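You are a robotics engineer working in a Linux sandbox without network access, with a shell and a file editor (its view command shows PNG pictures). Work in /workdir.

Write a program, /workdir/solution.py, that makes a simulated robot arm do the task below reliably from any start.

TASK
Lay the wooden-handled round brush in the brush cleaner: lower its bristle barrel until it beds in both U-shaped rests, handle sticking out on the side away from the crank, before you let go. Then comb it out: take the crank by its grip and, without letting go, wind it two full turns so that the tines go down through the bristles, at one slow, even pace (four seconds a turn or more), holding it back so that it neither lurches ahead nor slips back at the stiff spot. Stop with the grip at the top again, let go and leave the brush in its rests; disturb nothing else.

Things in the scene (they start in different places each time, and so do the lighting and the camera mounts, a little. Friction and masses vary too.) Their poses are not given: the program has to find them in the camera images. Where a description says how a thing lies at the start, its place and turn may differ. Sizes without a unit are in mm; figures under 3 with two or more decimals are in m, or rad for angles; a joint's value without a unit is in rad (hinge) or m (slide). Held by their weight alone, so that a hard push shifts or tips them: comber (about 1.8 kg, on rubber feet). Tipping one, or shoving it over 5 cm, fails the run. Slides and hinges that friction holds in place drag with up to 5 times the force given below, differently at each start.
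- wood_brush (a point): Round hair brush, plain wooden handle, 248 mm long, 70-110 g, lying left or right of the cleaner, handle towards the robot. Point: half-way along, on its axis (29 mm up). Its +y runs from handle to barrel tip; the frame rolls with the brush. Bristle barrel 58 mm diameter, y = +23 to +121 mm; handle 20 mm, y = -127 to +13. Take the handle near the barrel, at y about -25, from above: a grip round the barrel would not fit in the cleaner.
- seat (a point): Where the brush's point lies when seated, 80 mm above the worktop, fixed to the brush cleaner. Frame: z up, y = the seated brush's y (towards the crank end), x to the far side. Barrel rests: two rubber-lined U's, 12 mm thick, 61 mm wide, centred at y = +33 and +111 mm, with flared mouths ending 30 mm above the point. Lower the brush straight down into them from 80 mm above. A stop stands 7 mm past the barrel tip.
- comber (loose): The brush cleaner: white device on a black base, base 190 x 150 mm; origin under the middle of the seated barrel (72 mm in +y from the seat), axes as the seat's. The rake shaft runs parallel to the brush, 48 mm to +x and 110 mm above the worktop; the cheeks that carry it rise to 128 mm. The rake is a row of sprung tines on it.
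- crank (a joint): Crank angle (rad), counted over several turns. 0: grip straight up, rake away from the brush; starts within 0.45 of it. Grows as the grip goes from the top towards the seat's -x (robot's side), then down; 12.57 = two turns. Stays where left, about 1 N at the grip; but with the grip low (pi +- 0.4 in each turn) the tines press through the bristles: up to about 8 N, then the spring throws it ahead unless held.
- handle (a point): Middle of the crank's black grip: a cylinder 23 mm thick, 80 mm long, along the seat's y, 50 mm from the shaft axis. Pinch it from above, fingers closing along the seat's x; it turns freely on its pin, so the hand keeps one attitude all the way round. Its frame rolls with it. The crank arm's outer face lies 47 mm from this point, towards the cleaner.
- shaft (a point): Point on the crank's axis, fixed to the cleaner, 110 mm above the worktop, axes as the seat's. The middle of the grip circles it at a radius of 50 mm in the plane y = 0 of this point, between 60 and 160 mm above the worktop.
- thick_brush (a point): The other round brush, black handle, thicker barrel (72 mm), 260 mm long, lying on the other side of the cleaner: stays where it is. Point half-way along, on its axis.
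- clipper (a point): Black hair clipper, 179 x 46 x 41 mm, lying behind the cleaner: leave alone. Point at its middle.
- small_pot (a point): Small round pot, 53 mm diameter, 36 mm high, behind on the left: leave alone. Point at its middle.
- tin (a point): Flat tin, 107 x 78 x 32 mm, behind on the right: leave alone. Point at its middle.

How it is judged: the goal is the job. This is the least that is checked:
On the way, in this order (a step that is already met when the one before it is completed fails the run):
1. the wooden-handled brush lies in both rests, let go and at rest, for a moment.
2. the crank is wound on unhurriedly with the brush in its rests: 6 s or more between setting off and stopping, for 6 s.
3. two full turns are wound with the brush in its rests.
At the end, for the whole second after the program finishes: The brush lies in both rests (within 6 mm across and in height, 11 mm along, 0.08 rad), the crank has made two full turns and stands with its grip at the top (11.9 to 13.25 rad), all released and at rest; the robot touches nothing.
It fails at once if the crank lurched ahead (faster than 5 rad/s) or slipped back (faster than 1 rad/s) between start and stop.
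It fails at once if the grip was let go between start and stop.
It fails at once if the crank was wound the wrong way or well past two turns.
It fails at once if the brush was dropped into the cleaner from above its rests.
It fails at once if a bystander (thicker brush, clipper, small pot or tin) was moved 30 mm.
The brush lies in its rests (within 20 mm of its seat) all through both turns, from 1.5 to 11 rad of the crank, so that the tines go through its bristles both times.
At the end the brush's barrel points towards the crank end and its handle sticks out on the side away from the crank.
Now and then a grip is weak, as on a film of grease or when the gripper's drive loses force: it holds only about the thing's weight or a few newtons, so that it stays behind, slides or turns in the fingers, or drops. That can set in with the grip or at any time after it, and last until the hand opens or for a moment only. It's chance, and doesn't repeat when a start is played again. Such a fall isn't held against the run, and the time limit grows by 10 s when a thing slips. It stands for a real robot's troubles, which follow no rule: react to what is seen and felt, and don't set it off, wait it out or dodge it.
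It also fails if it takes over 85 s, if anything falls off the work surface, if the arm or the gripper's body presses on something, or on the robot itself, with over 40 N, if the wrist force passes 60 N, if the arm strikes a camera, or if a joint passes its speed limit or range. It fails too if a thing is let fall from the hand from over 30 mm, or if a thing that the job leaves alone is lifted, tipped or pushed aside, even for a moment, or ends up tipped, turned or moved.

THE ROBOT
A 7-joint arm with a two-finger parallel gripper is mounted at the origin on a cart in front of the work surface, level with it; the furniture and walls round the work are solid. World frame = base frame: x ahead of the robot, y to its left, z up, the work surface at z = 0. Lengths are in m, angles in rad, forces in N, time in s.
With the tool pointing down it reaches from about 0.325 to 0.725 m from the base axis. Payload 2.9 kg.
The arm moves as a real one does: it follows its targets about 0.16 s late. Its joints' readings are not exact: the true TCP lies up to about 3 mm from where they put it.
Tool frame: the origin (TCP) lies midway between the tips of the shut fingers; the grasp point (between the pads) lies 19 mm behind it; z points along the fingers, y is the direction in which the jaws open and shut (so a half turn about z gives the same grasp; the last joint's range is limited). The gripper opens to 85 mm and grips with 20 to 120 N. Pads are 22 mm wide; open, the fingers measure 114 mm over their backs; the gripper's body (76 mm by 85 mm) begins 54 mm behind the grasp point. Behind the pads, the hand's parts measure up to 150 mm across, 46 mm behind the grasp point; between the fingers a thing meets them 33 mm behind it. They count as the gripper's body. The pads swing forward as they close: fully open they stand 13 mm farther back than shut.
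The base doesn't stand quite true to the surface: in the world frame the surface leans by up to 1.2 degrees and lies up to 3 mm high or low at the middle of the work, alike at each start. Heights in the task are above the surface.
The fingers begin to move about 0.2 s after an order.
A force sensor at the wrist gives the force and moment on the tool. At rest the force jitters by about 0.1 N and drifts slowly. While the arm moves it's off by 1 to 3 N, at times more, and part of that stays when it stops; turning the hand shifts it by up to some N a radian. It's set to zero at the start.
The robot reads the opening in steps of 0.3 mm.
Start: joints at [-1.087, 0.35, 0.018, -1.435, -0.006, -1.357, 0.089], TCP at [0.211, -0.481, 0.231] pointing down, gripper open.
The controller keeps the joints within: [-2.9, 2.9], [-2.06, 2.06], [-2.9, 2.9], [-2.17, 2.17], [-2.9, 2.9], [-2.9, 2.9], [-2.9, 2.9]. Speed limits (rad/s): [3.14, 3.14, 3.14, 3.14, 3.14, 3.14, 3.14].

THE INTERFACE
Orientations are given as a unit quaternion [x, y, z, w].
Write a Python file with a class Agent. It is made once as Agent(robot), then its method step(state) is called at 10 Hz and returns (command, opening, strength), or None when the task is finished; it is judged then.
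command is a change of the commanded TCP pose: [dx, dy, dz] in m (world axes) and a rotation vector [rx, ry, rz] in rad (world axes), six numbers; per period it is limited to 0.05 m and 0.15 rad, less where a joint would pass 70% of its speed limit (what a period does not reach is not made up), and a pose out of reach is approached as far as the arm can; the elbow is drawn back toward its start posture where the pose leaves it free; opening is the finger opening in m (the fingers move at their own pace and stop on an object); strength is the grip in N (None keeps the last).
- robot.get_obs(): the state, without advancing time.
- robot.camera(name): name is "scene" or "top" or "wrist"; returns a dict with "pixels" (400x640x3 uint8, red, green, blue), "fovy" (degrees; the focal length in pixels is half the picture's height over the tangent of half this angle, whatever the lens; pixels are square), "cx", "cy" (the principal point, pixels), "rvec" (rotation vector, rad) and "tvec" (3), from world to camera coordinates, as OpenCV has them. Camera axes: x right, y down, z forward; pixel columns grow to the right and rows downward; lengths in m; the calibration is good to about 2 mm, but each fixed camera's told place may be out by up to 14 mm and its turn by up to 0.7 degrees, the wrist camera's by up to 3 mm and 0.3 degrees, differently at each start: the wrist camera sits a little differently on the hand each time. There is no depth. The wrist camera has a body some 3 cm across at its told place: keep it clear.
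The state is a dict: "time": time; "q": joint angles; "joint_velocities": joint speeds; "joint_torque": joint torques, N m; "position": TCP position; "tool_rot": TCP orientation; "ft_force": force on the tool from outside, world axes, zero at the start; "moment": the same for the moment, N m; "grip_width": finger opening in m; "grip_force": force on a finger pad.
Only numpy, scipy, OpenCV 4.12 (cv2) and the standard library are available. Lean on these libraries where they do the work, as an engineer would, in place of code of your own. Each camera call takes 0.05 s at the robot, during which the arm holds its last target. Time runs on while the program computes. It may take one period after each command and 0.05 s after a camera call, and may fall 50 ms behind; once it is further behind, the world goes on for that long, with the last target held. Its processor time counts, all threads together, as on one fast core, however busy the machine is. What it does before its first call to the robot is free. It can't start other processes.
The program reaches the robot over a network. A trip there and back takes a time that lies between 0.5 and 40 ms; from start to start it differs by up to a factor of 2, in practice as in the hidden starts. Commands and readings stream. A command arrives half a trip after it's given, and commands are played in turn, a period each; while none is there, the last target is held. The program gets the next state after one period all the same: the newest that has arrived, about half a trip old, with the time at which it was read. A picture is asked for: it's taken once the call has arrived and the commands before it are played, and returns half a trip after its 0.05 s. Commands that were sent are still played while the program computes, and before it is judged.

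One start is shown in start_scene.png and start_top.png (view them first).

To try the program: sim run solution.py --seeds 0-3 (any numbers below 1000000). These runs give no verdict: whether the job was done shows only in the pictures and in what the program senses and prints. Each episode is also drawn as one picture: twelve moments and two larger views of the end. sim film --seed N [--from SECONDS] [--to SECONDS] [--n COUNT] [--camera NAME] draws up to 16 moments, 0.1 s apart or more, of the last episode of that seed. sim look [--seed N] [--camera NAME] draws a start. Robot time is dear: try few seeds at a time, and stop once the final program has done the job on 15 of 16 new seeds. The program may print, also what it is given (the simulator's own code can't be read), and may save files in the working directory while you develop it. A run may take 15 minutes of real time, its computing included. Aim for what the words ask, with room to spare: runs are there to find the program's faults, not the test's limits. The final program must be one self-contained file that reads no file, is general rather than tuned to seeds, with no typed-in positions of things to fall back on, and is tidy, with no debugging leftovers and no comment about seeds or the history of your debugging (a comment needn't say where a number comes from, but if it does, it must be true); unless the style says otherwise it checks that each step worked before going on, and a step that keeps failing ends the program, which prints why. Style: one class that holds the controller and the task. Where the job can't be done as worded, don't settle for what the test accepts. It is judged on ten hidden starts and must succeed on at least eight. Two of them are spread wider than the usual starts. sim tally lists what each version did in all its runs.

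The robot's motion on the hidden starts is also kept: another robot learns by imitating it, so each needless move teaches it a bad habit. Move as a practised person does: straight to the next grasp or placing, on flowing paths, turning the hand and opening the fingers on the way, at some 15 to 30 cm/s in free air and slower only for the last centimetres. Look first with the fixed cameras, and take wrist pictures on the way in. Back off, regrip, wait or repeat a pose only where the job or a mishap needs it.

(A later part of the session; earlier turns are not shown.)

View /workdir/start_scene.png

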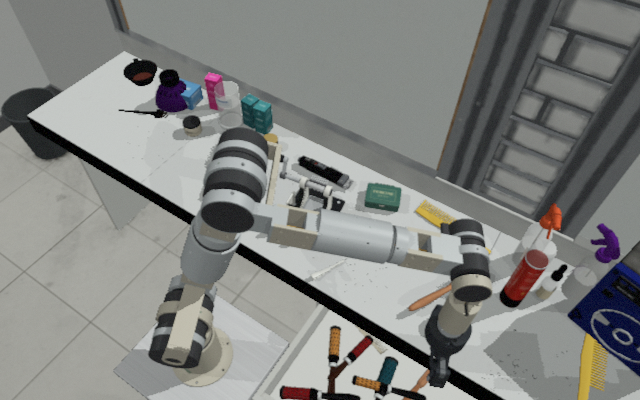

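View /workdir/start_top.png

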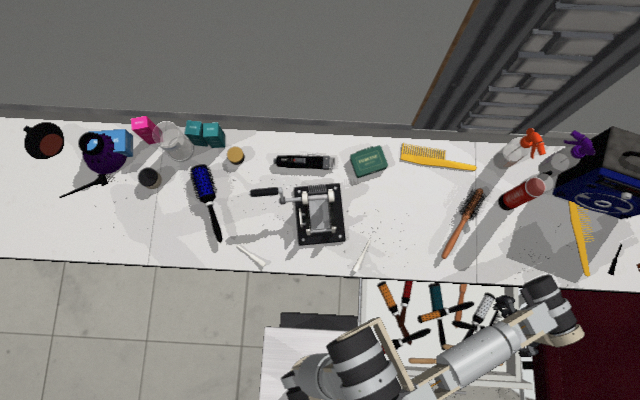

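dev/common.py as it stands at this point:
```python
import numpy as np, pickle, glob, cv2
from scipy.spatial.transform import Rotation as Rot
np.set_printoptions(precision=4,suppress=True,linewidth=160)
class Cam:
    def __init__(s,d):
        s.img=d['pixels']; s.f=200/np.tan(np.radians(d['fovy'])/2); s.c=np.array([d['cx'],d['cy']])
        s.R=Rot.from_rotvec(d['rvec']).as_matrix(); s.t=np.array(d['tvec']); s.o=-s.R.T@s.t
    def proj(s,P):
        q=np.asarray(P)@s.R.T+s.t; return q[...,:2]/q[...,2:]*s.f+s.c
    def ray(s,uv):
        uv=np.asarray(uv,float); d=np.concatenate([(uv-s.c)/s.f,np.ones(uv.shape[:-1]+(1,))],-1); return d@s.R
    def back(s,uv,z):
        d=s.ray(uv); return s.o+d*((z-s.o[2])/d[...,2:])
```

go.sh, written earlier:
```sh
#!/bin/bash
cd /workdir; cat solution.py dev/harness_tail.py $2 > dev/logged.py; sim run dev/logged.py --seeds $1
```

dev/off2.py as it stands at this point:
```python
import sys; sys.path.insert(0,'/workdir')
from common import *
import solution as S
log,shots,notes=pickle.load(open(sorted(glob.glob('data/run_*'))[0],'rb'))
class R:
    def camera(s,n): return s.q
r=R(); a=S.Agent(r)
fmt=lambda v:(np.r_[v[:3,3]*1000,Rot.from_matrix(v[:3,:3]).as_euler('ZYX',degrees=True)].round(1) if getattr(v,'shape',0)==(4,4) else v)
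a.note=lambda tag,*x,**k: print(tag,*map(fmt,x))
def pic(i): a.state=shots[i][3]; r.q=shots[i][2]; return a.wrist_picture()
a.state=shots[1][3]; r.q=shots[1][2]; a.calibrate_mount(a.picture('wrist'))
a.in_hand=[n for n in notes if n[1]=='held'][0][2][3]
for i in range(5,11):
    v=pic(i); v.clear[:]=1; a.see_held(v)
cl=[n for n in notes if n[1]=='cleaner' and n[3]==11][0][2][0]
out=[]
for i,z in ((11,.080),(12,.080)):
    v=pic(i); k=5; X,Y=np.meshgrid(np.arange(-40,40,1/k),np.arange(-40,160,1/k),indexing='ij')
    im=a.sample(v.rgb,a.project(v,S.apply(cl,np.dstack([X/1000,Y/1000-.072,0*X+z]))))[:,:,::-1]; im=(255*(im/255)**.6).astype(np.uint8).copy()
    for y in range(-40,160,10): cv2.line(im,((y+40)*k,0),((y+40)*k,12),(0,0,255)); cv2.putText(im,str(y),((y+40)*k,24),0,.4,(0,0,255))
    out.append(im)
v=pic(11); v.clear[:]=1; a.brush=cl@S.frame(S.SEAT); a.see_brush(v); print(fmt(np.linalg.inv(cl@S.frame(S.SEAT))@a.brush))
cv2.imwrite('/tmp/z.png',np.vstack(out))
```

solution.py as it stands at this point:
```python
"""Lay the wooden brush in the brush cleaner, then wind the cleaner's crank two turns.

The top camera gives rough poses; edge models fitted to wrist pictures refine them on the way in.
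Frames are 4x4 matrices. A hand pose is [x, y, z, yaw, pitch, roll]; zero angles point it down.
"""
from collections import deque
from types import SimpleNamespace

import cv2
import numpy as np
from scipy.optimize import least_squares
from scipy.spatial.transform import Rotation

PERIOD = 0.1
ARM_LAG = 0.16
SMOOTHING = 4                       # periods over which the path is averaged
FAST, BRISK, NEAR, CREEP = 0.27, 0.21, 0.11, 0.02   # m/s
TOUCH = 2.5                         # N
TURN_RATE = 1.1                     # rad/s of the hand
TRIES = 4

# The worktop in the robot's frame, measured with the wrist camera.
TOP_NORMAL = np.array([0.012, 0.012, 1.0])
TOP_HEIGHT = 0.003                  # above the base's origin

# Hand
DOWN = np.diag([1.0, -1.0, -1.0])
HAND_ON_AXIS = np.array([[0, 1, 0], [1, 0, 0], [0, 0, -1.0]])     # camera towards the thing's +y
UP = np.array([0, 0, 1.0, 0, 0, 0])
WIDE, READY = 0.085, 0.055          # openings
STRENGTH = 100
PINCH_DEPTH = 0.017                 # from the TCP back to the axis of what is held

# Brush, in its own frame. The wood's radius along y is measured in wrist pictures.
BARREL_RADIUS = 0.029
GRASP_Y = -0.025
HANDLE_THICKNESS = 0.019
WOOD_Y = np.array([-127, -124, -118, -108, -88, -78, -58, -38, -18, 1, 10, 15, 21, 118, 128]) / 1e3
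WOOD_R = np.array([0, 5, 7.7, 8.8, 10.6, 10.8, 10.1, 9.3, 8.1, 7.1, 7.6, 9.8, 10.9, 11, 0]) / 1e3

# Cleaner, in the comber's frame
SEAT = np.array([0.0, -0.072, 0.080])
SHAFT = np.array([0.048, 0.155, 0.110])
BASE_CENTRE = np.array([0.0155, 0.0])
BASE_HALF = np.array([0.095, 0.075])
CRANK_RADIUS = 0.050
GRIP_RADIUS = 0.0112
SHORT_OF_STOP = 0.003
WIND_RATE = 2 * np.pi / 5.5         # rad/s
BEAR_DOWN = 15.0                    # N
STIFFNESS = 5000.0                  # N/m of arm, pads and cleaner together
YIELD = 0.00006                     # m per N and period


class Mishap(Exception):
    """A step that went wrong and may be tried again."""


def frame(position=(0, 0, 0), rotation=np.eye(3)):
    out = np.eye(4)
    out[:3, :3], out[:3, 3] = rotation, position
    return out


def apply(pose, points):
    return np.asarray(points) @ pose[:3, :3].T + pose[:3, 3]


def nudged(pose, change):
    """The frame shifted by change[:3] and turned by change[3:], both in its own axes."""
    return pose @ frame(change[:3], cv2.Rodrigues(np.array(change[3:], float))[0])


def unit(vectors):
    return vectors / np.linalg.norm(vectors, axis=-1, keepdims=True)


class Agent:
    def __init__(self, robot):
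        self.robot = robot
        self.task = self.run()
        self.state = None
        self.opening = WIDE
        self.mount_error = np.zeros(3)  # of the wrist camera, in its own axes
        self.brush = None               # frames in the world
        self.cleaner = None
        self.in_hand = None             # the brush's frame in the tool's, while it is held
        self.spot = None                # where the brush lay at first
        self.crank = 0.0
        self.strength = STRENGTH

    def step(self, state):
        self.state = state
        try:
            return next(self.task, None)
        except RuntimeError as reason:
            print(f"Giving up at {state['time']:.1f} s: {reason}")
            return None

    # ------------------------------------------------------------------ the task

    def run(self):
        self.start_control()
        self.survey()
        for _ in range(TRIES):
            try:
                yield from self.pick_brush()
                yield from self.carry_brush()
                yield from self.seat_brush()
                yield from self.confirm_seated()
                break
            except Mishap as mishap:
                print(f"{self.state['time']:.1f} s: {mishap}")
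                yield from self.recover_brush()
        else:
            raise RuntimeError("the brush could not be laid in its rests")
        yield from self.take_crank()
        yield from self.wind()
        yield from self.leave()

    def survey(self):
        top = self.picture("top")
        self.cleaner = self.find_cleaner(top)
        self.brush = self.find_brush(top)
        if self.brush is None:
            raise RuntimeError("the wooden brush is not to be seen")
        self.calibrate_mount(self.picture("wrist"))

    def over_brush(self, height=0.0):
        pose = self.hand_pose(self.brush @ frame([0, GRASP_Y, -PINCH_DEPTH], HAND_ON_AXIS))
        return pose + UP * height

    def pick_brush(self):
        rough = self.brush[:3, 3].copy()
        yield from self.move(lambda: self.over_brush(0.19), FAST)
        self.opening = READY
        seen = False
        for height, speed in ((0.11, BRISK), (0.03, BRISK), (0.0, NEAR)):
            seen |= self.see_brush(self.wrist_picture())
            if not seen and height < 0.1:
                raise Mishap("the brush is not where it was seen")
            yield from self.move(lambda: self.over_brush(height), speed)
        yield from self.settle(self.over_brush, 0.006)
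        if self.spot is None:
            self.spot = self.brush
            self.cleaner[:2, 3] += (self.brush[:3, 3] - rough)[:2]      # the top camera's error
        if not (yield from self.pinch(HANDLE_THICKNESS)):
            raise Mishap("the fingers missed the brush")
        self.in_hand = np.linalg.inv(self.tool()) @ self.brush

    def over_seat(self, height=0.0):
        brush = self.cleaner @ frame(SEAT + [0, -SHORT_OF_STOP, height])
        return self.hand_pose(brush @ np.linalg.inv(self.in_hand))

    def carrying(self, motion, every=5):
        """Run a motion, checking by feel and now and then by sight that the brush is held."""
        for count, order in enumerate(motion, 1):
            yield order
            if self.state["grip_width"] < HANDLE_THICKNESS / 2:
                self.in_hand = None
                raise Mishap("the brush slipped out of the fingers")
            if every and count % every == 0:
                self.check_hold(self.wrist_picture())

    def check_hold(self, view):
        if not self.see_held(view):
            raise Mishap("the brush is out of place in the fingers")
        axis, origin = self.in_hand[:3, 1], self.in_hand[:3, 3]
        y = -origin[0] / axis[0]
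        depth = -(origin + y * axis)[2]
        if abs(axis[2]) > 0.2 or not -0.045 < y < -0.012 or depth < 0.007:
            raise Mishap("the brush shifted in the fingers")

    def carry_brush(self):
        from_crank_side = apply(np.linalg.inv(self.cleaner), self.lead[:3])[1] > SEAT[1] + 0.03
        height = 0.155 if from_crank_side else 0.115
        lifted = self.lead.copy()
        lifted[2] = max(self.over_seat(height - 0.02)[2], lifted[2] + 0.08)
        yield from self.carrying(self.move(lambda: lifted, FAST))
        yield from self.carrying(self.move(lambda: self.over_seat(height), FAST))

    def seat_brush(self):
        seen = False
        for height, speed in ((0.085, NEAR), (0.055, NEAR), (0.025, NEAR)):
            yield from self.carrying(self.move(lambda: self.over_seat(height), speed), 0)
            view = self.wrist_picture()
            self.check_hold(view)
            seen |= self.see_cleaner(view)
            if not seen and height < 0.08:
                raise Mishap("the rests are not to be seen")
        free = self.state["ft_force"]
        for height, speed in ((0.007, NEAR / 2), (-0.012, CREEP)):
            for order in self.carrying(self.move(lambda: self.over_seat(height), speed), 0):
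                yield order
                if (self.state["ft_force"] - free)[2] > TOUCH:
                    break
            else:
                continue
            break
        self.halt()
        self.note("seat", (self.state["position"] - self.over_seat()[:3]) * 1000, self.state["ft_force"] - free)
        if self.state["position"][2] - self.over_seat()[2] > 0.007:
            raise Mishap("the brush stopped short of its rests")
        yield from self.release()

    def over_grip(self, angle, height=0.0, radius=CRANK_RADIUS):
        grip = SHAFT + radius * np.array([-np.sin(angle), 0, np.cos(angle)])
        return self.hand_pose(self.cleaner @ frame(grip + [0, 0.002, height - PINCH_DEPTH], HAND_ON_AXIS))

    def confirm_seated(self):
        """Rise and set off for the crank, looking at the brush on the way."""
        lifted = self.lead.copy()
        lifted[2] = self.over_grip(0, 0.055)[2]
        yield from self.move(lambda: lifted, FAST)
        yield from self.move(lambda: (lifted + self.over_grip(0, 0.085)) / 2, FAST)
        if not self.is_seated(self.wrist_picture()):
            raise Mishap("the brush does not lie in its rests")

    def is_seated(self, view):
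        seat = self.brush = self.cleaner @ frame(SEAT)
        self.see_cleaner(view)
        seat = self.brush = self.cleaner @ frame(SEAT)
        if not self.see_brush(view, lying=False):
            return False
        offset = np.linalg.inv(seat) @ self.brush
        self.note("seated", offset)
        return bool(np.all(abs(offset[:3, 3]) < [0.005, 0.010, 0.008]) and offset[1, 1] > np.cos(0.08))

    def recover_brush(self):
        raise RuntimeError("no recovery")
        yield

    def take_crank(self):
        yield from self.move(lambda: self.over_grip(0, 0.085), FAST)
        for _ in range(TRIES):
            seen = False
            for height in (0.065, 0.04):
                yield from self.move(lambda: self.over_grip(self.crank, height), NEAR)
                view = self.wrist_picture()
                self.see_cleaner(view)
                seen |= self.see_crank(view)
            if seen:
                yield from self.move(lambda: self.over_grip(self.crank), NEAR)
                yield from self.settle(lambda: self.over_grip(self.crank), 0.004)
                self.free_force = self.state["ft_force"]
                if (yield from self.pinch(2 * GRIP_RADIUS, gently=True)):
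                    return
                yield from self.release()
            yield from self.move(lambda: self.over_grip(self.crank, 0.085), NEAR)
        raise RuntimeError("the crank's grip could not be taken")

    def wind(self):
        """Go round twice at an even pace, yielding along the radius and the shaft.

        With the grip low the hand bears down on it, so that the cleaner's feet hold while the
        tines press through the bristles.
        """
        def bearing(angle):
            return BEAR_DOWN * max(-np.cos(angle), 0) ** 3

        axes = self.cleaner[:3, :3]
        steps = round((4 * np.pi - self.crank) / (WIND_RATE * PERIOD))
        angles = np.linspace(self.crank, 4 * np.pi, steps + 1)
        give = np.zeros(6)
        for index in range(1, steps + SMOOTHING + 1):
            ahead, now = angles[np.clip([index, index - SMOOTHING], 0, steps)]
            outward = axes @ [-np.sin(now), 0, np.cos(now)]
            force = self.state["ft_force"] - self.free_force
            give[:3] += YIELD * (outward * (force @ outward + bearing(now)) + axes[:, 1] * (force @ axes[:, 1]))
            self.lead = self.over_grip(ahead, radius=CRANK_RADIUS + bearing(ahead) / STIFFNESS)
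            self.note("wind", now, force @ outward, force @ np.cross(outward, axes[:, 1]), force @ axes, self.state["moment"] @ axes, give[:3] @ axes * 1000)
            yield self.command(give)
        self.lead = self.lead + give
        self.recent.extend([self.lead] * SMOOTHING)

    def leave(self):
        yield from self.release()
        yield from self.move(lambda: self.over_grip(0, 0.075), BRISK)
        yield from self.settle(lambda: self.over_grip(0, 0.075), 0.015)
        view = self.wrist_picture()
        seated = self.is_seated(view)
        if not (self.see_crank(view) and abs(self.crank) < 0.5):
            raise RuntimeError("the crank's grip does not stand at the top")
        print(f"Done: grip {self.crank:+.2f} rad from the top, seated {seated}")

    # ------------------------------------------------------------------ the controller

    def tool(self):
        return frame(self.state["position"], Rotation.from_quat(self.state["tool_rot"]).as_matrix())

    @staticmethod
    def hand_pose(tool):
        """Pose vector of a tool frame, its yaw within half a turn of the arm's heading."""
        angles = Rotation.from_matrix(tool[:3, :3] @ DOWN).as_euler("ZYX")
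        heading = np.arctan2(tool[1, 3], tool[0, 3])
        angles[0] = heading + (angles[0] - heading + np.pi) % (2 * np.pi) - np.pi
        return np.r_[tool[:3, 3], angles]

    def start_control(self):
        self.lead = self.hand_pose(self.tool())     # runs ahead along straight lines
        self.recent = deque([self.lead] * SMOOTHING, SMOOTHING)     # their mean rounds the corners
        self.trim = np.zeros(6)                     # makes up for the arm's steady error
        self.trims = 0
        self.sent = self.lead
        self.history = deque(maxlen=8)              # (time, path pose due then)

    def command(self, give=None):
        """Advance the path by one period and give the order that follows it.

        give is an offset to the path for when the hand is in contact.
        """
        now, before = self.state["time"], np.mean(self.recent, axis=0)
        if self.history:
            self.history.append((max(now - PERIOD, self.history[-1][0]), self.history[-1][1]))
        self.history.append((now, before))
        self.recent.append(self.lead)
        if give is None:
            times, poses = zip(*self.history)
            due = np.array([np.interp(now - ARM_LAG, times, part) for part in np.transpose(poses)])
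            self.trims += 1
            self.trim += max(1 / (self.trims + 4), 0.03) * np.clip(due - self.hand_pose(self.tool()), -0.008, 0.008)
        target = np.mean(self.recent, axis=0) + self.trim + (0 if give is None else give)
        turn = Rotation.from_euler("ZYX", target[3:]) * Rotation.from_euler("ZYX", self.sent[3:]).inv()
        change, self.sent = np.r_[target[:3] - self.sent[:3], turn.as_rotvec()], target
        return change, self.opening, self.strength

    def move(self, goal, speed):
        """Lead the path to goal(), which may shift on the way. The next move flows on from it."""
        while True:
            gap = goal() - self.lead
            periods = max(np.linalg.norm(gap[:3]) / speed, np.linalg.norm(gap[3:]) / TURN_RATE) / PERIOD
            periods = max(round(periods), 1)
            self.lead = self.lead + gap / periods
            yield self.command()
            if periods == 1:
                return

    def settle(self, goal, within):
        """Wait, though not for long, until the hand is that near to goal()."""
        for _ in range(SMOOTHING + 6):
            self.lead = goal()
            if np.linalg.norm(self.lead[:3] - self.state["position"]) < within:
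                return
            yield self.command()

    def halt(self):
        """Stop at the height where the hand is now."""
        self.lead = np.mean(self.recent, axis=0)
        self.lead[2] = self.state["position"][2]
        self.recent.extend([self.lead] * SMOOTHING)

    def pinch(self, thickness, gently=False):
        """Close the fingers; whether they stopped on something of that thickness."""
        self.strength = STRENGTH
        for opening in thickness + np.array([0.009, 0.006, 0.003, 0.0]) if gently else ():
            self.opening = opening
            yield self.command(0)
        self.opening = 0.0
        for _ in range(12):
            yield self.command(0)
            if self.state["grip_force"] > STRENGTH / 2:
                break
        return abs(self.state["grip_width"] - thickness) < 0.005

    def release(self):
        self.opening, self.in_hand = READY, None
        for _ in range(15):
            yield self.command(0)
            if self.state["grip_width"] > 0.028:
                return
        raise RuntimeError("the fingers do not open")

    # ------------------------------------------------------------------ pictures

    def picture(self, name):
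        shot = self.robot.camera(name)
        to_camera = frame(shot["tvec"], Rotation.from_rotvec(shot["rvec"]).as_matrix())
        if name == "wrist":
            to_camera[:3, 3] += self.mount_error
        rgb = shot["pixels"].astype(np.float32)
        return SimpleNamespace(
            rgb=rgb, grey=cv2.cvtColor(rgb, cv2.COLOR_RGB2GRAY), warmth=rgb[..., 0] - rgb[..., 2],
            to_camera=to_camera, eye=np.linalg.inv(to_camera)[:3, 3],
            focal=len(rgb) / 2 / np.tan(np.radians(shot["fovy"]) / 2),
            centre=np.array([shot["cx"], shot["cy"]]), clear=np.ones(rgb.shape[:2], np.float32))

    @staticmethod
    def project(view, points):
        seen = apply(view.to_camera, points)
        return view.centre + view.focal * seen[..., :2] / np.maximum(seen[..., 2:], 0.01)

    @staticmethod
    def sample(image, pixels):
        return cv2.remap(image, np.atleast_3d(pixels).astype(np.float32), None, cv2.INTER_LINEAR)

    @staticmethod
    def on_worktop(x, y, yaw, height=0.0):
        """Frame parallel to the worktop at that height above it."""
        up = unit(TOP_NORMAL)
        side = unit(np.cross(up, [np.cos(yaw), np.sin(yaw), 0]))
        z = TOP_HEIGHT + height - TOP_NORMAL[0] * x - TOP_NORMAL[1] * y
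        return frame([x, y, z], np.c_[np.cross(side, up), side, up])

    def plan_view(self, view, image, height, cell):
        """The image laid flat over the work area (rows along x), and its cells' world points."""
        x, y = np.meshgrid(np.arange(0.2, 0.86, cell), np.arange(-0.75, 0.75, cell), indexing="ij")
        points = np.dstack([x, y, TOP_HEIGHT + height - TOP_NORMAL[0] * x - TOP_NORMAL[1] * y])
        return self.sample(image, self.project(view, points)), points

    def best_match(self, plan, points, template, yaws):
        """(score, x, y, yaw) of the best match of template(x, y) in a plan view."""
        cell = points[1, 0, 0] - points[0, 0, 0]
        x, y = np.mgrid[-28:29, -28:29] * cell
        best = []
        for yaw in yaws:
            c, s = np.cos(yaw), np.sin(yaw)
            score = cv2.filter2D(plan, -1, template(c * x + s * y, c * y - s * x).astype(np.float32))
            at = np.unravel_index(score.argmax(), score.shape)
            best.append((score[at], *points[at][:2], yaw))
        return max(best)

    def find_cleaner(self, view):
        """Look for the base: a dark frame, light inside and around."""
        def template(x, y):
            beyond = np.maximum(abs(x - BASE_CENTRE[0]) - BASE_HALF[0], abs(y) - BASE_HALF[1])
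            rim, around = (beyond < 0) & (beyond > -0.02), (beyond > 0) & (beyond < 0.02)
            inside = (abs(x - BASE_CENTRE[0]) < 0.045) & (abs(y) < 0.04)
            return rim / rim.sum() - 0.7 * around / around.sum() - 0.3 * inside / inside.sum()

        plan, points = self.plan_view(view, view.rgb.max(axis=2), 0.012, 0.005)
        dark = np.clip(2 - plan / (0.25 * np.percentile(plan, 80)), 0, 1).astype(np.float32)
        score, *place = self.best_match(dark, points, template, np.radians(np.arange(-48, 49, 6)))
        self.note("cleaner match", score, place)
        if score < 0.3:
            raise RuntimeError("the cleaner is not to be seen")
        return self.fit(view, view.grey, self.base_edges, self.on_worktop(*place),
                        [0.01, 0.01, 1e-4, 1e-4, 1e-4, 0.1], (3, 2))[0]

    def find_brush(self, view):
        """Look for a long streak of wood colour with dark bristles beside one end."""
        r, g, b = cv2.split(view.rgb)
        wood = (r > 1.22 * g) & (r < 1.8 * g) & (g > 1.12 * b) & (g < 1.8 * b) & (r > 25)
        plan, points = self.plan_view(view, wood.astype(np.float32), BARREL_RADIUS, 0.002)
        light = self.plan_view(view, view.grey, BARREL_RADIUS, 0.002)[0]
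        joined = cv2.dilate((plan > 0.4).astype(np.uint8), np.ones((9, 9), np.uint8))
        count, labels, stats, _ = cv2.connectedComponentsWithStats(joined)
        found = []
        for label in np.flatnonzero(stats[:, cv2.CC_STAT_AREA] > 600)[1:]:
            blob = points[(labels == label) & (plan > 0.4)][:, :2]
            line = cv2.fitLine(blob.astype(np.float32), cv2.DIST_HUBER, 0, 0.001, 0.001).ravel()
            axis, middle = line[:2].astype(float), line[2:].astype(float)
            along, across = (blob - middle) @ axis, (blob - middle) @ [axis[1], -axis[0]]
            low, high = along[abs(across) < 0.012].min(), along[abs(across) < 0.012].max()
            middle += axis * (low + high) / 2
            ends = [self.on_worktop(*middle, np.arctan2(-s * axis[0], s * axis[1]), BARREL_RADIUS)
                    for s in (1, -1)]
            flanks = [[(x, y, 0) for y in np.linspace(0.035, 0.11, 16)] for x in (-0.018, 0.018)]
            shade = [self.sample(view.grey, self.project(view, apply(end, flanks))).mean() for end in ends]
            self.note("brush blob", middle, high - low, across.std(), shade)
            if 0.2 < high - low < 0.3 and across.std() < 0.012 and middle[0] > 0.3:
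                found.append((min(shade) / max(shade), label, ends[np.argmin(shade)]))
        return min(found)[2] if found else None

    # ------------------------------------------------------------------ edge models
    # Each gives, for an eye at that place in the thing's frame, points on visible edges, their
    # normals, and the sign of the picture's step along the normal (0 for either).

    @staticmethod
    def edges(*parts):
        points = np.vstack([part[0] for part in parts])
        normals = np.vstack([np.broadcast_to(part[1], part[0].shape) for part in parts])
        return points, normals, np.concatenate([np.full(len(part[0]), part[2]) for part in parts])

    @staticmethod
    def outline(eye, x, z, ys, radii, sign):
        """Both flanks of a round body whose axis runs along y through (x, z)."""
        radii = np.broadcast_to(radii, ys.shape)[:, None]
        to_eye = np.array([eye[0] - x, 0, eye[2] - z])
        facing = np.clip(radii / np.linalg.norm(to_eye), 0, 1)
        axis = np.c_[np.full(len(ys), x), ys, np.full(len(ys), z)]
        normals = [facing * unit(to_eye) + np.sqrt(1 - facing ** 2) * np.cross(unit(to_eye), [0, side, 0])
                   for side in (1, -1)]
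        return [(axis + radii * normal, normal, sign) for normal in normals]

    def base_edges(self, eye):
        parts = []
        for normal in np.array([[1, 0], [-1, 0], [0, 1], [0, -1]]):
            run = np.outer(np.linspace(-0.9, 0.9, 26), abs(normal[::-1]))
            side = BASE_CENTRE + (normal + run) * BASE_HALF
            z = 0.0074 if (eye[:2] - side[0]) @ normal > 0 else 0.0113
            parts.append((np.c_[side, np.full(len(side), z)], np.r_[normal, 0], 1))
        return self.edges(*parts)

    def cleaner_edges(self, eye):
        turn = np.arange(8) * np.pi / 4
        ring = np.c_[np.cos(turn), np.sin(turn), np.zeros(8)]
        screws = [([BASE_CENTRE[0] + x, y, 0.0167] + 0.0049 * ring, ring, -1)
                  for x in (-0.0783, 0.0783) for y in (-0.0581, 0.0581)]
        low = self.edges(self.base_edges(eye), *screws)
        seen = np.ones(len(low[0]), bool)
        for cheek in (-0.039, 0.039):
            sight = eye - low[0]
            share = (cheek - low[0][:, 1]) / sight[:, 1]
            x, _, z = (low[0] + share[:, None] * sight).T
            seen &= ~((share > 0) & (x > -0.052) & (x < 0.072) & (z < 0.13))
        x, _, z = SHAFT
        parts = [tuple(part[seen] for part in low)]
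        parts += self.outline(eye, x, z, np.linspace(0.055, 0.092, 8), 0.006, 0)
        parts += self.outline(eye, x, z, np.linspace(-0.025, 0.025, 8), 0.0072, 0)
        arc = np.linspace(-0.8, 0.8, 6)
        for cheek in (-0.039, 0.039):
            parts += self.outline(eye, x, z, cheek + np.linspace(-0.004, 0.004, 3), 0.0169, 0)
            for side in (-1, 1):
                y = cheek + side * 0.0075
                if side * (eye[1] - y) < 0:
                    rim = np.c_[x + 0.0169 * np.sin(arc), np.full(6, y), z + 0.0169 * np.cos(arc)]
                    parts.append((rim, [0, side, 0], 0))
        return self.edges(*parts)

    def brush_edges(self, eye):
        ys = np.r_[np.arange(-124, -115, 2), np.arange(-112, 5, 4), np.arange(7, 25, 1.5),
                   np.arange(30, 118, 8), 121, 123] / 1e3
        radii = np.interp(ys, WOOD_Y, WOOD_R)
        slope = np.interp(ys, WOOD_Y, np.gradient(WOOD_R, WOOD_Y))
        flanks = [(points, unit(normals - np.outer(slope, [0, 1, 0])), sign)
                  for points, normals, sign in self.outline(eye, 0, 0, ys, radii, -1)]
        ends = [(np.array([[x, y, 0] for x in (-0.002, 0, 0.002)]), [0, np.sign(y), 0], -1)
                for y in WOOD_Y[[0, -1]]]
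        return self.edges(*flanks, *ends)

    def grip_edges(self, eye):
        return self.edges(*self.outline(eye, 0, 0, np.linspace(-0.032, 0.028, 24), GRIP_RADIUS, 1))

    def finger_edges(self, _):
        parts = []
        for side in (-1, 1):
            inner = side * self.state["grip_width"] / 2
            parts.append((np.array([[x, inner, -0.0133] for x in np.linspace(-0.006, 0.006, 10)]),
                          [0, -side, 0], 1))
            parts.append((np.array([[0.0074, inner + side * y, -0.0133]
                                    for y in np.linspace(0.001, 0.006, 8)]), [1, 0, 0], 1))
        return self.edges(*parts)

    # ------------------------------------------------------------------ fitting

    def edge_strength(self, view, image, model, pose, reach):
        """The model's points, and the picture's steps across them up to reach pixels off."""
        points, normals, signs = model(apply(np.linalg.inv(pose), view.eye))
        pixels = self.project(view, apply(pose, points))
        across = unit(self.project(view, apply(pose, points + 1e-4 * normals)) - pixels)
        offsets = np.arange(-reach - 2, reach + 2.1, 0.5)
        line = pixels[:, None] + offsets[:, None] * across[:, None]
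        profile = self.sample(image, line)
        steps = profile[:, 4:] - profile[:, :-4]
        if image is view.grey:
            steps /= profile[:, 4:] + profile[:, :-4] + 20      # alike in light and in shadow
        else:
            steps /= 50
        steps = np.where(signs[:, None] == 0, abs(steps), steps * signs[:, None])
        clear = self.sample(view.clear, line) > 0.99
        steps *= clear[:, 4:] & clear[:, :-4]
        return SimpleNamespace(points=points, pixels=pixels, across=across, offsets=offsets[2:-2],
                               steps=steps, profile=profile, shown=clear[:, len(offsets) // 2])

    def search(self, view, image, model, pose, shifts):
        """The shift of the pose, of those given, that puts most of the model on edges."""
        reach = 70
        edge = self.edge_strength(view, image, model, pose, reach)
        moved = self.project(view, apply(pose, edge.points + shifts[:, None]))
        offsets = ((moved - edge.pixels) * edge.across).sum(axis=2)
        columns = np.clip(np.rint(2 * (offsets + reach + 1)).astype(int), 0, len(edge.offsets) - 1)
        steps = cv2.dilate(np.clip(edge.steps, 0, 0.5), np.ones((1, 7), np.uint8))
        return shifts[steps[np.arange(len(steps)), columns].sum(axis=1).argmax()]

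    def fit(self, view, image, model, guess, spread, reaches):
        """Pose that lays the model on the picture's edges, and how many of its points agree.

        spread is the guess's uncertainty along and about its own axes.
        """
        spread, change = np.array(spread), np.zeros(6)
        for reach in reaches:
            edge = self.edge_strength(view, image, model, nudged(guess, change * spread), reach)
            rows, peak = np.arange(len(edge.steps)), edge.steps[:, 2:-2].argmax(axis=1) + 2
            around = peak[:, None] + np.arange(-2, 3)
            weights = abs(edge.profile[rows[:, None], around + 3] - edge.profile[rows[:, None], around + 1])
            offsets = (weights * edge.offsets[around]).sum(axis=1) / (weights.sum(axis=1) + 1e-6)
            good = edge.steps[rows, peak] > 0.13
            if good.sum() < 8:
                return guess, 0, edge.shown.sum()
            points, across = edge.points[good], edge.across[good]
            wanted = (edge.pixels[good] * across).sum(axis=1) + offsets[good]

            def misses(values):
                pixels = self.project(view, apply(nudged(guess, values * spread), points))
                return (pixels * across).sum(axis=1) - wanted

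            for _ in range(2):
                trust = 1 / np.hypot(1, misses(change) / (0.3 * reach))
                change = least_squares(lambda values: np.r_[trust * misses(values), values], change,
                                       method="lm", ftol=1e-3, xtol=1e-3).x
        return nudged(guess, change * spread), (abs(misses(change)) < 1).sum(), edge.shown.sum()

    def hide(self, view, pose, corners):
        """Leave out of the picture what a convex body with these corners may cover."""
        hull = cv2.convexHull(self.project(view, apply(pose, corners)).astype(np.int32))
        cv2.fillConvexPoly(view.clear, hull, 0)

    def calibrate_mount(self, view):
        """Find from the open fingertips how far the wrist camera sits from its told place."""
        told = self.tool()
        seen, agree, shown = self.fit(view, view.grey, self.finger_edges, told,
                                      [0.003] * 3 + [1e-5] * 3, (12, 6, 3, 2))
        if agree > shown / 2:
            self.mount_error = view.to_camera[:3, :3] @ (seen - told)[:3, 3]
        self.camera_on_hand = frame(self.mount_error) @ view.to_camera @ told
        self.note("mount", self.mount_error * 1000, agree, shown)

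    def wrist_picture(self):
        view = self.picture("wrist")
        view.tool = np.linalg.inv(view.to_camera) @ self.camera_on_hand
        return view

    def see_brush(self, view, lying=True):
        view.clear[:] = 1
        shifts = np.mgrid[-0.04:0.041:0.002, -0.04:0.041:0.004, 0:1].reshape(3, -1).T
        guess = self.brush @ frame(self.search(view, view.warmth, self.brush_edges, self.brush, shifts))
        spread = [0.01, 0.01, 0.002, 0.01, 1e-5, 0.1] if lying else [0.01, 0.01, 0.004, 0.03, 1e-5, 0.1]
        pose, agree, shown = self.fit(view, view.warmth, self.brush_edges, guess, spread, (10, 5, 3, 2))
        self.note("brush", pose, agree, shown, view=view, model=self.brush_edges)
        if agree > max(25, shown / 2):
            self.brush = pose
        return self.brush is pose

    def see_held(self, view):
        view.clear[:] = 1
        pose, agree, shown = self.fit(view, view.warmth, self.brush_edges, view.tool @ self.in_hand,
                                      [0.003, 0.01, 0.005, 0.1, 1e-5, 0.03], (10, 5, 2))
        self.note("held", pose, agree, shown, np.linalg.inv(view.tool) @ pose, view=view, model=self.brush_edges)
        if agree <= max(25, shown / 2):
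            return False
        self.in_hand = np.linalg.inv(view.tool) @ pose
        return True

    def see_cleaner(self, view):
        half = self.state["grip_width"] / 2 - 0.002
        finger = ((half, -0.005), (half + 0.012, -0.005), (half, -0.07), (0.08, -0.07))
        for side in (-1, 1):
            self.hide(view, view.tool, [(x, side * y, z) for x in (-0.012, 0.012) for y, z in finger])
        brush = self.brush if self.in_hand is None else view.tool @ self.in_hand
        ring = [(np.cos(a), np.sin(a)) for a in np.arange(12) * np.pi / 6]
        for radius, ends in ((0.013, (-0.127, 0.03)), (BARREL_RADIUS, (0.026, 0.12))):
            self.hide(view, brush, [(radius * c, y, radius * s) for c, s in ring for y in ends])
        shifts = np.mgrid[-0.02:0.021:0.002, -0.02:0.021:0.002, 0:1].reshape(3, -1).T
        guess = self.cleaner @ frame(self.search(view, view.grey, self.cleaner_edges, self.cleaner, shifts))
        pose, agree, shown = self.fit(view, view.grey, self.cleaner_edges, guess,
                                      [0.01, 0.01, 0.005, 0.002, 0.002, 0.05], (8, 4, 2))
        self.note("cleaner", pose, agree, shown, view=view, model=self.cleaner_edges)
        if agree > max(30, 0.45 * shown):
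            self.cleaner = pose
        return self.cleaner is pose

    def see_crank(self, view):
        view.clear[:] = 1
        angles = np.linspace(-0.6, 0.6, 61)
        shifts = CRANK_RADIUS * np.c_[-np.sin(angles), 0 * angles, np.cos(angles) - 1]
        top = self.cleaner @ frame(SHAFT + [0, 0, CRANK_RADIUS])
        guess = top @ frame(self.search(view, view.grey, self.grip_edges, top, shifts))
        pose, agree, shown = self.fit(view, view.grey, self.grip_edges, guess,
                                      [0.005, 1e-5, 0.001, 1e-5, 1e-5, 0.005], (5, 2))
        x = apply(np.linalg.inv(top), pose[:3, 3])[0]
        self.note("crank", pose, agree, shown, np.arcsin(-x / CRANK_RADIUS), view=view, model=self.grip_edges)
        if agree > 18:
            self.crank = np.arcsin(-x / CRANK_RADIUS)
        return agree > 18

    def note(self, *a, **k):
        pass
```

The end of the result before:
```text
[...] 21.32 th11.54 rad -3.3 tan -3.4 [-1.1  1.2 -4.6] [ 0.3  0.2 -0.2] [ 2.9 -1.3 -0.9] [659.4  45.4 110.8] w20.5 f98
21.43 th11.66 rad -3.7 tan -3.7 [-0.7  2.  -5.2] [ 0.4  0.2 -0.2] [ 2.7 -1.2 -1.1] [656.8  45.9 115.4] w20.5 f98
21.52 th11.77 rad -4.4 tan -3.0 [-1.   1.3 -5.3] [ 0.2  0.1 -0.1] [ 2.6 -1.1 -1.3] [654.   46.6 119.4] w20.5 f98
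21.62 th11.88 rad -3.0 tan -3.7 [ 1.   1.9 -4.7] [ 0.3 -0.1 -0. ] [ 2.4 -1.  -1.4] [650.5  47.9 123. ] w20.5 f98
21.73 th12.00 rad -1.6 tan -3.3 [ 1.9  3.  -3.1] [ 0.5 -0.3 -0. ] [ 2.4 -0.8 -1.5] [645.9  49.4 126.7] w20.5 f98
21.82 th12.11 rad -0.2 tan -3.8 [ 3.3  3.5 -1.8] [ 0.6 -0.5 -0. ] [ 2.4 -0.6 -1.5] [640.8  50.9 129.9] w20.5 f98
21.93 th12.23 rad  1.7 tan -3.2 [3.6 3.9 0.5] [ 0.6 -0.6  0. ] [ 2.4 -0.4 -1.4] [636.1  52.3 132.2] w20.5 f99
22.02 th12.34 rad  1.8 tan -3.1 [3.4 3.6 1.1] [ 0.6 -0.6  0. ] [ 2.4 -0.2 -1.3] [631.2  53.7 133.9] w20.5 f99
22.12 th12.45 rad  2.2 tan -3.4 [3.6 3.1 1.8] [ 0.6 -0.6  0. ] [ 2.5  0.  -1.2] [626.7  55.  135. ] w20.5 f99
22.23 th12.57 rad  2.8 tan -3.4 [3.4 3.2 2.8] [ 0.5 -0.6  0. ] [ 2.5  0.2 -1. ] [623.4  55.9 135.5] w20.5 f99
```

```bash
cd /workdir; python3 - <<'E'
s=open('solution.py').read()
def rep(a,b,cnt=1):
    global s
    assert s.count(a)>=1,a
    s=s.replace(a,b)
def between(a,b,new):
    global s
    i=s.index(a); j=s.index(b,i); s=s[:i]+new+s[j:]
between('    def run(self):','    def survey','''    def run(self):
        self.start_control()
        self.survey()
        for _ in range(TRIES):
            try:
                yield from self.lay_brush()
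                break
            except Mishap as mishap:
                print(f"{self.state['time']:.1f} s: {mishap}")
                self.lead = np.mean(self.recent, axis=0)
                if self.in_hand is None:
                    self.brush_lost = True
        else:
            raise RuntimeError("the brush could not be laid in its rests")
        yield from self.take_crank()
        yield from self.wind()
        yield from self.leave()

    def lay_brush(self):
        """Get the brush into its rests from wherever it is now."""
        if self.in_hand is not None and not self.well_held:
            yield from self.set_down()
        if self.brush_lost:
            yield from self.find_again()
            if self.in_rests():
                return
        if self.in_hand is None:
            yield from self.pick_brush()
        yield from self.carry_brush()
        yield from self.seat_brush()
        yield from self.confirm_seated()

''')
between('    def over_brush','    def over_seat','''    def over_brush(self, height=0.0):
        return self.hand_pose(self.brush @ frame([0, GRASP_Y, -PINCH_DEPTH], HAND_ON_AXIS)) + UP * height

    def pick_brush(self):
        rough = self.brush[:3, 3].copy()
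        nearby = np.linalg.norm((self.over_brush() - self.lead)[:2]) < 0.1
        yield from self.move(lambda: self.over_brush(0.12 if nearby else 0.19), FAST)
        self.opening = READY
        seen = False
        for height, speed in ((0.11, BRISK), (0.03, BRISK), (0.0, NEAR)):
            seen |= self.see_brush(self.wrist_picture())
            if not seen and height < 0.1:
                raise Mishap("the brush is not where it was seen")
            yield from self.guarded(self.move(lambda: self.over_brush(height), speed))
        yield from self.guarded(self.settle(self.over_brush, 0.006))
        if self.spot is None:
            self.spot = self.brush
            self.cleaner[:2, 3] += (self.brush[:3, 3] - rough)[:2]      # the top camera's error
        if not (yield from self.pinch(HANDLE_THICKNESS)):
            raise Mishap("the fingers did not get hold of the brush")
        self.in_hand, self.well_held = np.linalg.inv(self.tool()) @ self.brush, True

''')
between('    def carrying','    def carry_brush','''    def carrying(self, motion, look=None):
        """Run a motion, feeling that the brush is still there, and calling look now and then."""
        for count, order in enumerate(motion, 1):
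            yield order
            if self.state["grip_width"] < HANDLE_THICKNESS / 2:
                self.in_hand = None
                raise Mishap("the brush slipped out of the fingers")
            if look and (count % 5 == 0 or self.state["grip_force"] < self.strength / 2):
                look(self.wrist_picture())

    def hold(self):
        """How the brush sits in the fingers: its droop, their y on it, its axis's depth in them."""
        axis, origin = self.in_hand[:3, 1], self.in_hand[:3, 3]
        y = (np.array([0, 0, -PINCH_DEPTH]) - origin) @ axis
        return np.arctan2(axis[2], axis[0]), y, -(origin + y * axis)[2]

    def check_hold(self, view):
        seen = self.see_held(view)
        droop, y, depth = self.hold()
        self.well_held = seen and abs(droop) < 0.2 and -0.045 < y < -0.012 and depth > 0.007
        if not self.well_held:
            raise Mishap("the brush shifted in the fingers")

''')
rep("self.carrying(self.move(lambda: lifted, FAST))","self.carrying(self.move(lambda: lifted, FAST), self.check_hold)")
rep("self.carrying(self.move(lambda: self.over_seat(height), FAST))","self.carrying(self.move(lambda: self.over_seat(height), FAST), self.check_hold)")
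rep("speed), 0)","speed))")
between("        free = self.state[\"ft_force\"]\n        for height, speed in ((0.007","        self.note(\"seat\"",'''        yield from self.lower(chain(self.move(lambda: self.over_seat(0.007), NEAR / 2),
                                    self.move(lambda: self.over_seat(-0.012), CREEP)), TOUCH)
''')
rep(", self.state[\"ft_force\"] - free)",")")
rep("    def over_grip(",'''    def lower(self, motion, force):
        """Run a motion with the brush until it bears on something with that force."""
        free = self.state["ft_force"][2]
        for order in self.carrying(motion):
            yield order
            if self.state["ft_force"][2] - free > force:
                break
        self.halt()

    def over_grip(''')
between("        if not self.is_seated(self.wrist_picture())","    def take_crank",'''        view = self.wrist_picture()
        self.brush = self.cleaner @ frame(SEAT)
        self.see_cleaner(view)
        if not (self.see_brush(view) and self.in_rests()):
            raise Mishap("the brush does not lie in its rests")

    def in_rests(self):
        offset = np.linalg.inv(self.cleaner @ frame(SEAT)) @ self.brush
        self.note("seated", offset)
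        return np.all(abs(offset[:3, 3]) < [0.005, 0.010, 0.007]) and offset[1, 1] > np.cos(0.07)

    def set_down(self):
        """Lay a brush that has shifted in the fingers back where it came from, and let go."""
        def pose(droop=None, height=0.0):
            """Upright hand, with the barrel's end on the worktop and the brush at that droop."""
            now, y, depth = self.hold()
            end = np.array([0, BARREL_END, -BARREL_RADIUS])
            tipped = Rotation.from_rotvec([-max(now, 0) if droop is None else -droop, 0, 0])
            pads = end + tipped.apply([0, y, 0] - end)
            return self.hand_pose(self.spot @ frame(pads + [0, 0, height - depth], HAND_ON_AXIS))

        if np.linalg.norm((pose() - self.lead)[:2]) > 0.08:
            lifted = self.lead.copy()
            lifted[2] = max(lifted[2], pose(height=0.19)[2])
            yield from self.carrying(self.move(lambda: lifted, FAST), self.see_held)
            yield from self.carrying(self.move(lambda: pose(height=0.19), FAST), self.see_held)
        yield from self.carrying(self.move(lambda: pose(height=0.02), BRISK), self.see_held)
        self.see_held(self.wrist_picture())
        self.strength = LOOSE           # lets the brush swing level as the hand comes down
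        arc = [self.move(lambda droop=droop: pose(droop), NEAR)
               for droop in np.linspace(max(self.hold()[0], 0), 0, 4)]
        yield from self.lower(chain(*arc, self.settle(lambda: pose(0), 0.003)), BUMP)
        yield from self.release()
        self.brush = self.spot

    def find_again(self):
        """Find a brush that fell or lies askew, on the worktop or on the cleaner."""
        self.opening = READY
        raised = self.lead.copy()
        raised[2], raised[4:] = max(raised[2], 0.24), 0
        yield from self.move(lambda: raised, BRISK)
        yield from self.settle(lambda: raised, 0.003)
        found = self.find_brush(self.picture("top"))
        if found is None:
            found = self.find_brush(self.wrist_picture())
        if found is None:
            aside = self.home + UP * (raised[2] - self.home[2])     # out of the top camera's way
            yield from self.move(lambda: aside, FAST)
            yield from self.settle(lambda: aside, 0.03)
            found = self.find_brush(self.picture("top"))
        if found is None:
            raise Mishap("the brush is not to be seen")
        vantage = self.hand_pose(found @ frame([0, 0.02, 0.22], HAND_ON_AXIS))
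        yield from self.move(lambda: vantage, FAST)
        yield from self.settle(lambda: vantage, 0.01)
        view = self.wrist_picture()
        guesses = [nudged(found, [0, 0, rise, tilt, 0, 0])
                   for rise in (0, 0.035, 0.07, 0.105) for tilt in (0, -0.35, 0.35)]
        self.brush = found
        if not self.see_brush(view, guesses):
            raise Mishap("the brush's pose is not clear")
        self.see_cleaner(view)
        self.brush_lost = False

''')
between("        yield from self.release()\n        yield from self.move(lambda: self.over_grip(0, 0.075)","    # ------------------------------------------------------------------ the controller",'''        yield from self.release(WIDE)
        yield from self.move(lambda: self.over_grip(0, 0.075), BRISK)
        yield from self.settle(lambda: self.over_grip(0, 0.075), 0.015)
        view = self.wrist_picture()
        if not (self.see_cleaner(view) and self.see_crank(view) and abs(self.crank) < 0.5):
            raise RuntimeError("the crank's grip is not seen at the top")
        print(f"Done: the grip stands {self.crank:+.2f} rad from the top")

''')
between("    def pinch(","    # ------------------------------------------------------------------ pictures",'''    def guarded(self, motion):
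        """Run a motion in what should be free air."""
        free = self.state["ft_force"]
        for order in motion:
            yield order
            if np.linalg.norm(self.state["ft_force"] - free) > BUMP:
                self.halt()
                raise Mishap("the hand ran into something")

    def pinch(self, thickness, gently=False):
        """Close the fingers; whether they hold something of that thickness firmly."""
        self.strength = STRENGTH
        for _ in range(2):
            for self.opening in thickness + np.array([0.009, 0.006, 0.003, 0.0]) if gently else ():
                yield self.command(0)
            self.opening, widths = 0.0, []
            while len(widths) < 5 or widths[-3] - widths[-1] > 0.001:
                yield self.command(0)
                widths.append(self.state["grip_width"])
                if self.state["grip_force"] > STRENGTH / 2:
                    return abs(widths[-1] - thickness) < 0.005
            yield from self.release()
        return False

    def release(self, opening=READY):
        self.opening, self.in_hand = opening, None
        for _ in range(15):
            yield self.command(0)
            if self.state["grip_width"] > 0.028:
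                return
        raise RuntimeError("the fingers do not open")

''')
between("    def see_brush","    def see_cleaner",'''    def fit_brush(self, view, guesses, shifts, spread):
        """The best fit of the brush from any of these guesses, or None."""
        view.clear[:] = 1
        best, most = None, 25
        for guess in guesses:
            if shifts is not None:
                guess = guess @ frame(self.search(view, view.warmth, self.brush_edges, guess, shifts))
            pose, agree, shown = self.fit(view, view.warmth, self.brush_edges, guess, spread, (10, 5, 3, 2))
            self.note("brush", pose, agree, shown, np.linalg.inv(view.tool) @ pose, view=view, model=self.brush_edges)
            if agree > max(most, 0.55 * shown):
                best, most = pose, agree
        return best

    def see_brush(self, view, guesses=None):
        """Refine the pose of the lying brush, or find it afresh from guesses."""
        shifts = np.mgrid[-0.04:0.041:0.002, -0.04:0.041:0.004, 0:1].reshape(3, -1).T
        spread = [0.01, 0.01, 0.02, 0.2, 1e-5, 0.1] if guesses else [0.01, 0.01, 0.003, 0.015, 1e-5, 0.1]
        pose = self.fit_brush(view, guesses or [self.brush], shifts, spread)
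        if pose is not None:
            across = unit(np.cross(pose[:3, 1], TOP_NORMAL))
            self.brush = frame(pose[:3, 3], np.c_[across, pose[:3, 1], np.cross(across, pose[:3, 1])])
        return pose is not None

    def see_held(self, view):
        """Refine the pose of the brush in the hand; if it has gone from there, try it drooping."""
        spread = [0.003, 0.01, 0.005, 0.1, 1e-5, 0.03]
        pose = self.fit_brush(view, [view.tool @ self.in_hand], None, spread)
        if pose is None:
            pads = view.tool @ frame([0, 0, -PINCH_DEPTH], HAND_ON_AXIS)
            guesses = [nudged(pads, [0, 0, 0, -droop, 0, 0]) for droop in (0.2, 0.5, 0.8, 1.1)]
            shifts = np.outer(np.arange(0.01, 0.09, 0.003), [0, 1, 0])
            pose = self.fit_brush(view, [g @ frame([0, -GRASP_Y, 0]) for g in guesses], shifts + [0, GRASP_Y, 0], spread)
        if pose is not None:
            self.in_hand = np.linalg.inv(view.tool) @ pose
        return pose is not None

''')
rep('''                yield from self.move(lambda: self.over_grip(self.crank), NEAR)
                yield from self.settle(lambda: self.over_grip(self.crank), 0.004)
''','''                yield from self.move(lambda: self.over_grip(self.crank), NEAR)
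                yield from self.settle(lambda: self.over_grip(self.crank), 0.004)
''')
rep("from collections import deque\n","from collections import deque\nfrom itertools import chain\n")
rep("TOUCH = 2.5                         # N","TOUCH, BUMP = 2.5, 10.0             # N")
rep("STRENGTH = 100","STRENGTH, LOOSE = 100, 20           # N")
rep("BARREL_RADIUS = 0.029","BARREL_RADIUS, BARREL_END = 0.029, 0.121")
rep("SHORT_OF_STOP = 0.003","SHORT_OF_STOP = 0.002")
rep("STIFFNESS = 5000.0","STIFFNESS = 4000.0")
rep("max(-np.cos(angle), 0) ** 3","max(-np.cos(angle + 0.1), 0) ** 3")
rep("        self.crank = 0.0\n        self.strength","        self.well_held = False\n        self.brush_lost = False\n        self.crank = 0.0\n        self.strength")
rep("        self.sent = self.lead\n","        self.sent = self.home = self.lead\n")
rep("TRIES = 4","TRIES = 5")
open('solution.py','w').write(s)
E
cat > dev/summ.py <<'E'
from common import *
import sys
fs=sorted(glob.glob('data/run_*'))
for k in range(-int(sys.argv[1]),0):
    log,shots,notes=pickle.load(open(fs[k],'rb'))
    print('== run',k,'T %.1f'%log[-1]['st']['time'],'maxcpu',sorted(round(l['cpu']*1000) for l in log)[-3:])
    g=lambda tag:[n for n in notes if n[1]==tag]
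    e=lambda v:np.r_[v[:3,3]*1000,Rot.from_matrix(v[:3,:3]).as_euler('ZYX',degrees=True)].round(1)
    print(' match %.2f'%g('cleaner match')[0][2][0],'mount',*g('mount')[0][2])
    for tag in ('brush','cleaner','crank'): print(' ',tag,' '.join('%d/%d'%n[2][1:3] for n in g(tag)))
    if len(g('brush'))>2: print('  brush at',e(g('brush')[2][2][0]),' in-hand z',[float(e(n[2][3])[2]) for n in g('brush')[3:-1]][:12])
    if g('cleaner'): print('  cleaner first/before/after',e(g('cleaner')[0][2][0]),e(g('cleaner')[-2][2][0]),e(g('cleaner')[-1][2][0]))
    print('  seat',[n[2][0].round(1) for n in g('seat')],'seated',[e(n[2][0]) for n in g('seated')],'crank',[round(float(n[2][3]),3) for n in g('crank')])
    w=g('wind')
    if w:
        th,rad,tan=np.array([n[2][:3] for n in w]).T; M=np.array([n[2][4] for n in w]); gv=np.array([n[2][5] for n in w]); F=np.array([n[2][3] for n in w])
        pk=[int(np.argmin(np.where(abs(th-c)<.6,tan,0))) for c in (np.pi,3*np.pi)]
        print('  drag %.1f'%np.median(tan),'peaks',[(round(float(th[i]),2),round(float(tan[i]),1),round(float(F[i,2]),1)) for i in pk],'tanmax %.1f rad %.1f..%.1f Fz %.1f..%.1f Mz %.2f'%(tan.max(),rad.min(),rad.max(),F[:,2].min(),F[:,2].max(),abs(M[:,2]).max()),'give',abs(gv).max(0).round(1))
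    weak=[round(l['st']['time'],1) for a,l in zip(log,log[1:]) if l['op']==0 and l['st']['grip_force']<60 and l['st']['grip_width']<.024]
    print('  weak',weak)
E
dev/go.sh 1-4; cd dev; python3 summ.py 4
```

```text
seed 1: ran (34.53 s, 0.13 s of it while the program computed)
  peaks (forces smoothed over 0.04 s; joint_speed as a share of its limit): {'wrist_N': 3.2, 'joint_speed': 0.54}
  printed:
    8.3 s: the brush shifted in the fingers
    15.1 s: the brush shifted in the fingers
    20.0 s: the brush shifted in the fingers
    24.8 s: the brush shifted in the fingers
    33.2 s: the rests are not to be seen
    Giving up at 33.2 s: the brush could not be laid in its rests
seed 2: ran (28.87 s, 0.05 s of it while the program computed)
  peaks (forces smoothed over 0.04 s; joint_speed as a share of its limit): {'wrist_N': 16.43, 'joint_speed': 0.49}
  printed:
    Done: the grip stands -0.03 rad from the top
seed 3: ran (15.09 s, 0.07 s of it while the program computed)
  peaks (forces smoothed over 0.04 s; joint_speed as a share of its limit): {'wrist_N': 17.29, 'joint_speed': 0.48}
  printed:
    7.3 s: the brush stopped short of its rests
    8.3 s: the rests are not to be seen
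    10.5 s: the brush stopped short of its rests
    11.6 s: the rests are not to be seen
    13.8 s: the brush stopped short of its rests
    Giving up at 13.8 s: the brush could not be laid in its rests
seed 4: ran (24.4 s)
  peaks (forces smoothed over 0.04 s; joint_speed as a share of its limit): {'wrist_N': 13.88, 'joint_speed': 0.33}
  printed:
    Done: the grip stands -0.08 rad from the top
seed 1 drawn, picture: /workdir/pics/film_9_1.png
seed 2 drawn, picture: /workdir/pics/film_9_2.png
seed 3 drawn, picture: /workdir/pics/film_9_3.png
seed 4 drawn, picture: /workdir/pics/film_9_4.png
4 run
== run -4 T 13.8 maxcpu [56, 60, 167]
 match 0.53 mount [ 1.0082 -0.3544  1.072 ] 24 36
  brush 97/100 104/111 105/109 55/71 52/70 53/71 49/70 51/70 51/70 53/70 52/70 53/70 53/70 53/70 51/70 55/70 53/70 55/70 54/70
  cleaner 37/44 25/52 21/57 20/51 28/51 34/41 25/49 16/59 23/51 24/48 33/40 25/50 22/61
  crank 
  brush at [ 468.4 -410.4   36.8  -82.2   -0.6   -0. ]  in-hand z [-15.9, -15.0, -15.1, -14.9, -15.2, -15.1, -15.6, -15.3, -15.4, -15.3, -15.4, -15.5]
  cleaner first/before/after [591.6 -42.3  -7.7  -4.2   0.7  -0.6] [592.  -24.9  -2.8  -4.7   0.6  -0.5] [592.2 -25.1  -2.9  -4.9   0.6  -0.5]
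  seat [array([-0. ,  0.6,  7.2]), array([ 0.3, -0.7,  8.3]), array([ 0.2, -0.9,  8.4])] seated [] crank []
  weak []
== run -3 T 23.0 maxcpu [51, 53, 170]
 match 0.65 mount [0. 0. 0.] 18 36
  brush 99/100 100/109 102/109 54/71 55/71 57/72 58/72 55/72 57/73 97/119
  cleaner 34/37 38/44 36/47 60/78 86/108 53/75 76/101
  crank 40/48 38/48 33/48
  brush at [ 455.2 -350.7   31.1  -92.1   -0.7   -0.3]  in-hand z [-14.6, -14.2, -14.6, -14.3, -14.3, -14.7]
  cleaner first/before/after [540.8  92.3  -8.4 -13.5   0.6  -0.8] [538.3  92.5  -9.4 -13.7   0.7  -0.7] [537.2  92.   -9.7 -13.3   0.7  -0.8]
  seat [array([0.1, 0.2, 6.6])] seated [array([-0.8, -7.9, -2.7,  0.2, -0.2, -0.5])] crank [0.089, 0.088, -0.084]
  drag -2.5 peaks [(3.06, -8.1, 10.8), (9.25, -8.2, 11.6)] tanmax 0.9 rad -11.8..11.2 Fz -4.1..12.3 Mz 0.35 give [2.7 3.  3.3]
  weak [10.6]
== run -2 T 27.5 maxcpu [52, 53, 156]
 match 0.68 mount [1.1515 1.1706 1.8744] 31 36
  brush 87/117 105/115 101/111 48/70 51/72 56/72 53/72 46/72 41/70 48/70 48/71 105/121
  cleaner 36/42 27/42 39/54 69/82 66/110 58/85 70/95
  crank 41/48 38/48 33/48
  brush at [ 538.1  421.    22.4 -106.4   -0.9   -0.9]  in-hand z [-16.9, -17.4, -16.9, -17.3, -17.7, -15.4, -17.3, -17.7]
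  cleaner first/before/after [ 511.7 -103.5   -5.7  -13.1    0.5   -0.7] [ 507.4 -101.2   -4.5  -13.7    0.5   -0.6] [ 507.2 -102.2   -4.1  -13.6    0.5   -0.6]
  seat [array([-0.3, -0.8,  5.6])] seated [array([-0.6, -3.9,  0.6, -0. ,  0.1, -0.5])] crank [0.08, 0.089, -0.034]
  drag -2.9 peaks [(2.95, -9.3, 11.9), (9.25, -9.0, 15.2)] tanmax 0.0 rad -14.7..13.8 Fz -5.5..15.2 Mz 0.31 give [2.1 3.7 3.8]
  weak [15.1]
== run -1 T 33.2 maxcpu [53, 78, 229]
 match 0.62 mount [-1.5412  0.5068  0.7237] 28 36
  brush 101/115 100/109 98/109 42/75 49/77 48/77 49/78 51/78 50/78 50/79 55/80 76/88 98/104 98/111 46/74 50/76 49/76 51/77 83/87 103/109 100/111 30/72 28/70 20/68 16/74 18/75 46/74 79/88 95/106 101/111 45/74 47/76 49/76 48/78 77/88 95/106 98/111 47/73 43/74 48/76 47/76 43/76 48/77
  cleaner 20/32 12/32
  crank 
  brush at [ 419.6  413.4   24.2 -102.3   -0.8   -1.1]  in-hand z [-13.2, -12.7, -13.8, -14.4, -14.1, -14.1, -13.5, -13.9, 21.4, 49.9, 73.9, -11.0]
  cleaner first/before/after [572.5 113.1  -7.1  14.    0.9  -0.5] [572.5 113.1  -7.1  14.    0.9  -0.5] [566.8 133.3  -3.8  13.3   0.8  -0.5]
  seat [] seated [] crank []
  weak [26.6, 26.6, 26.8]
```

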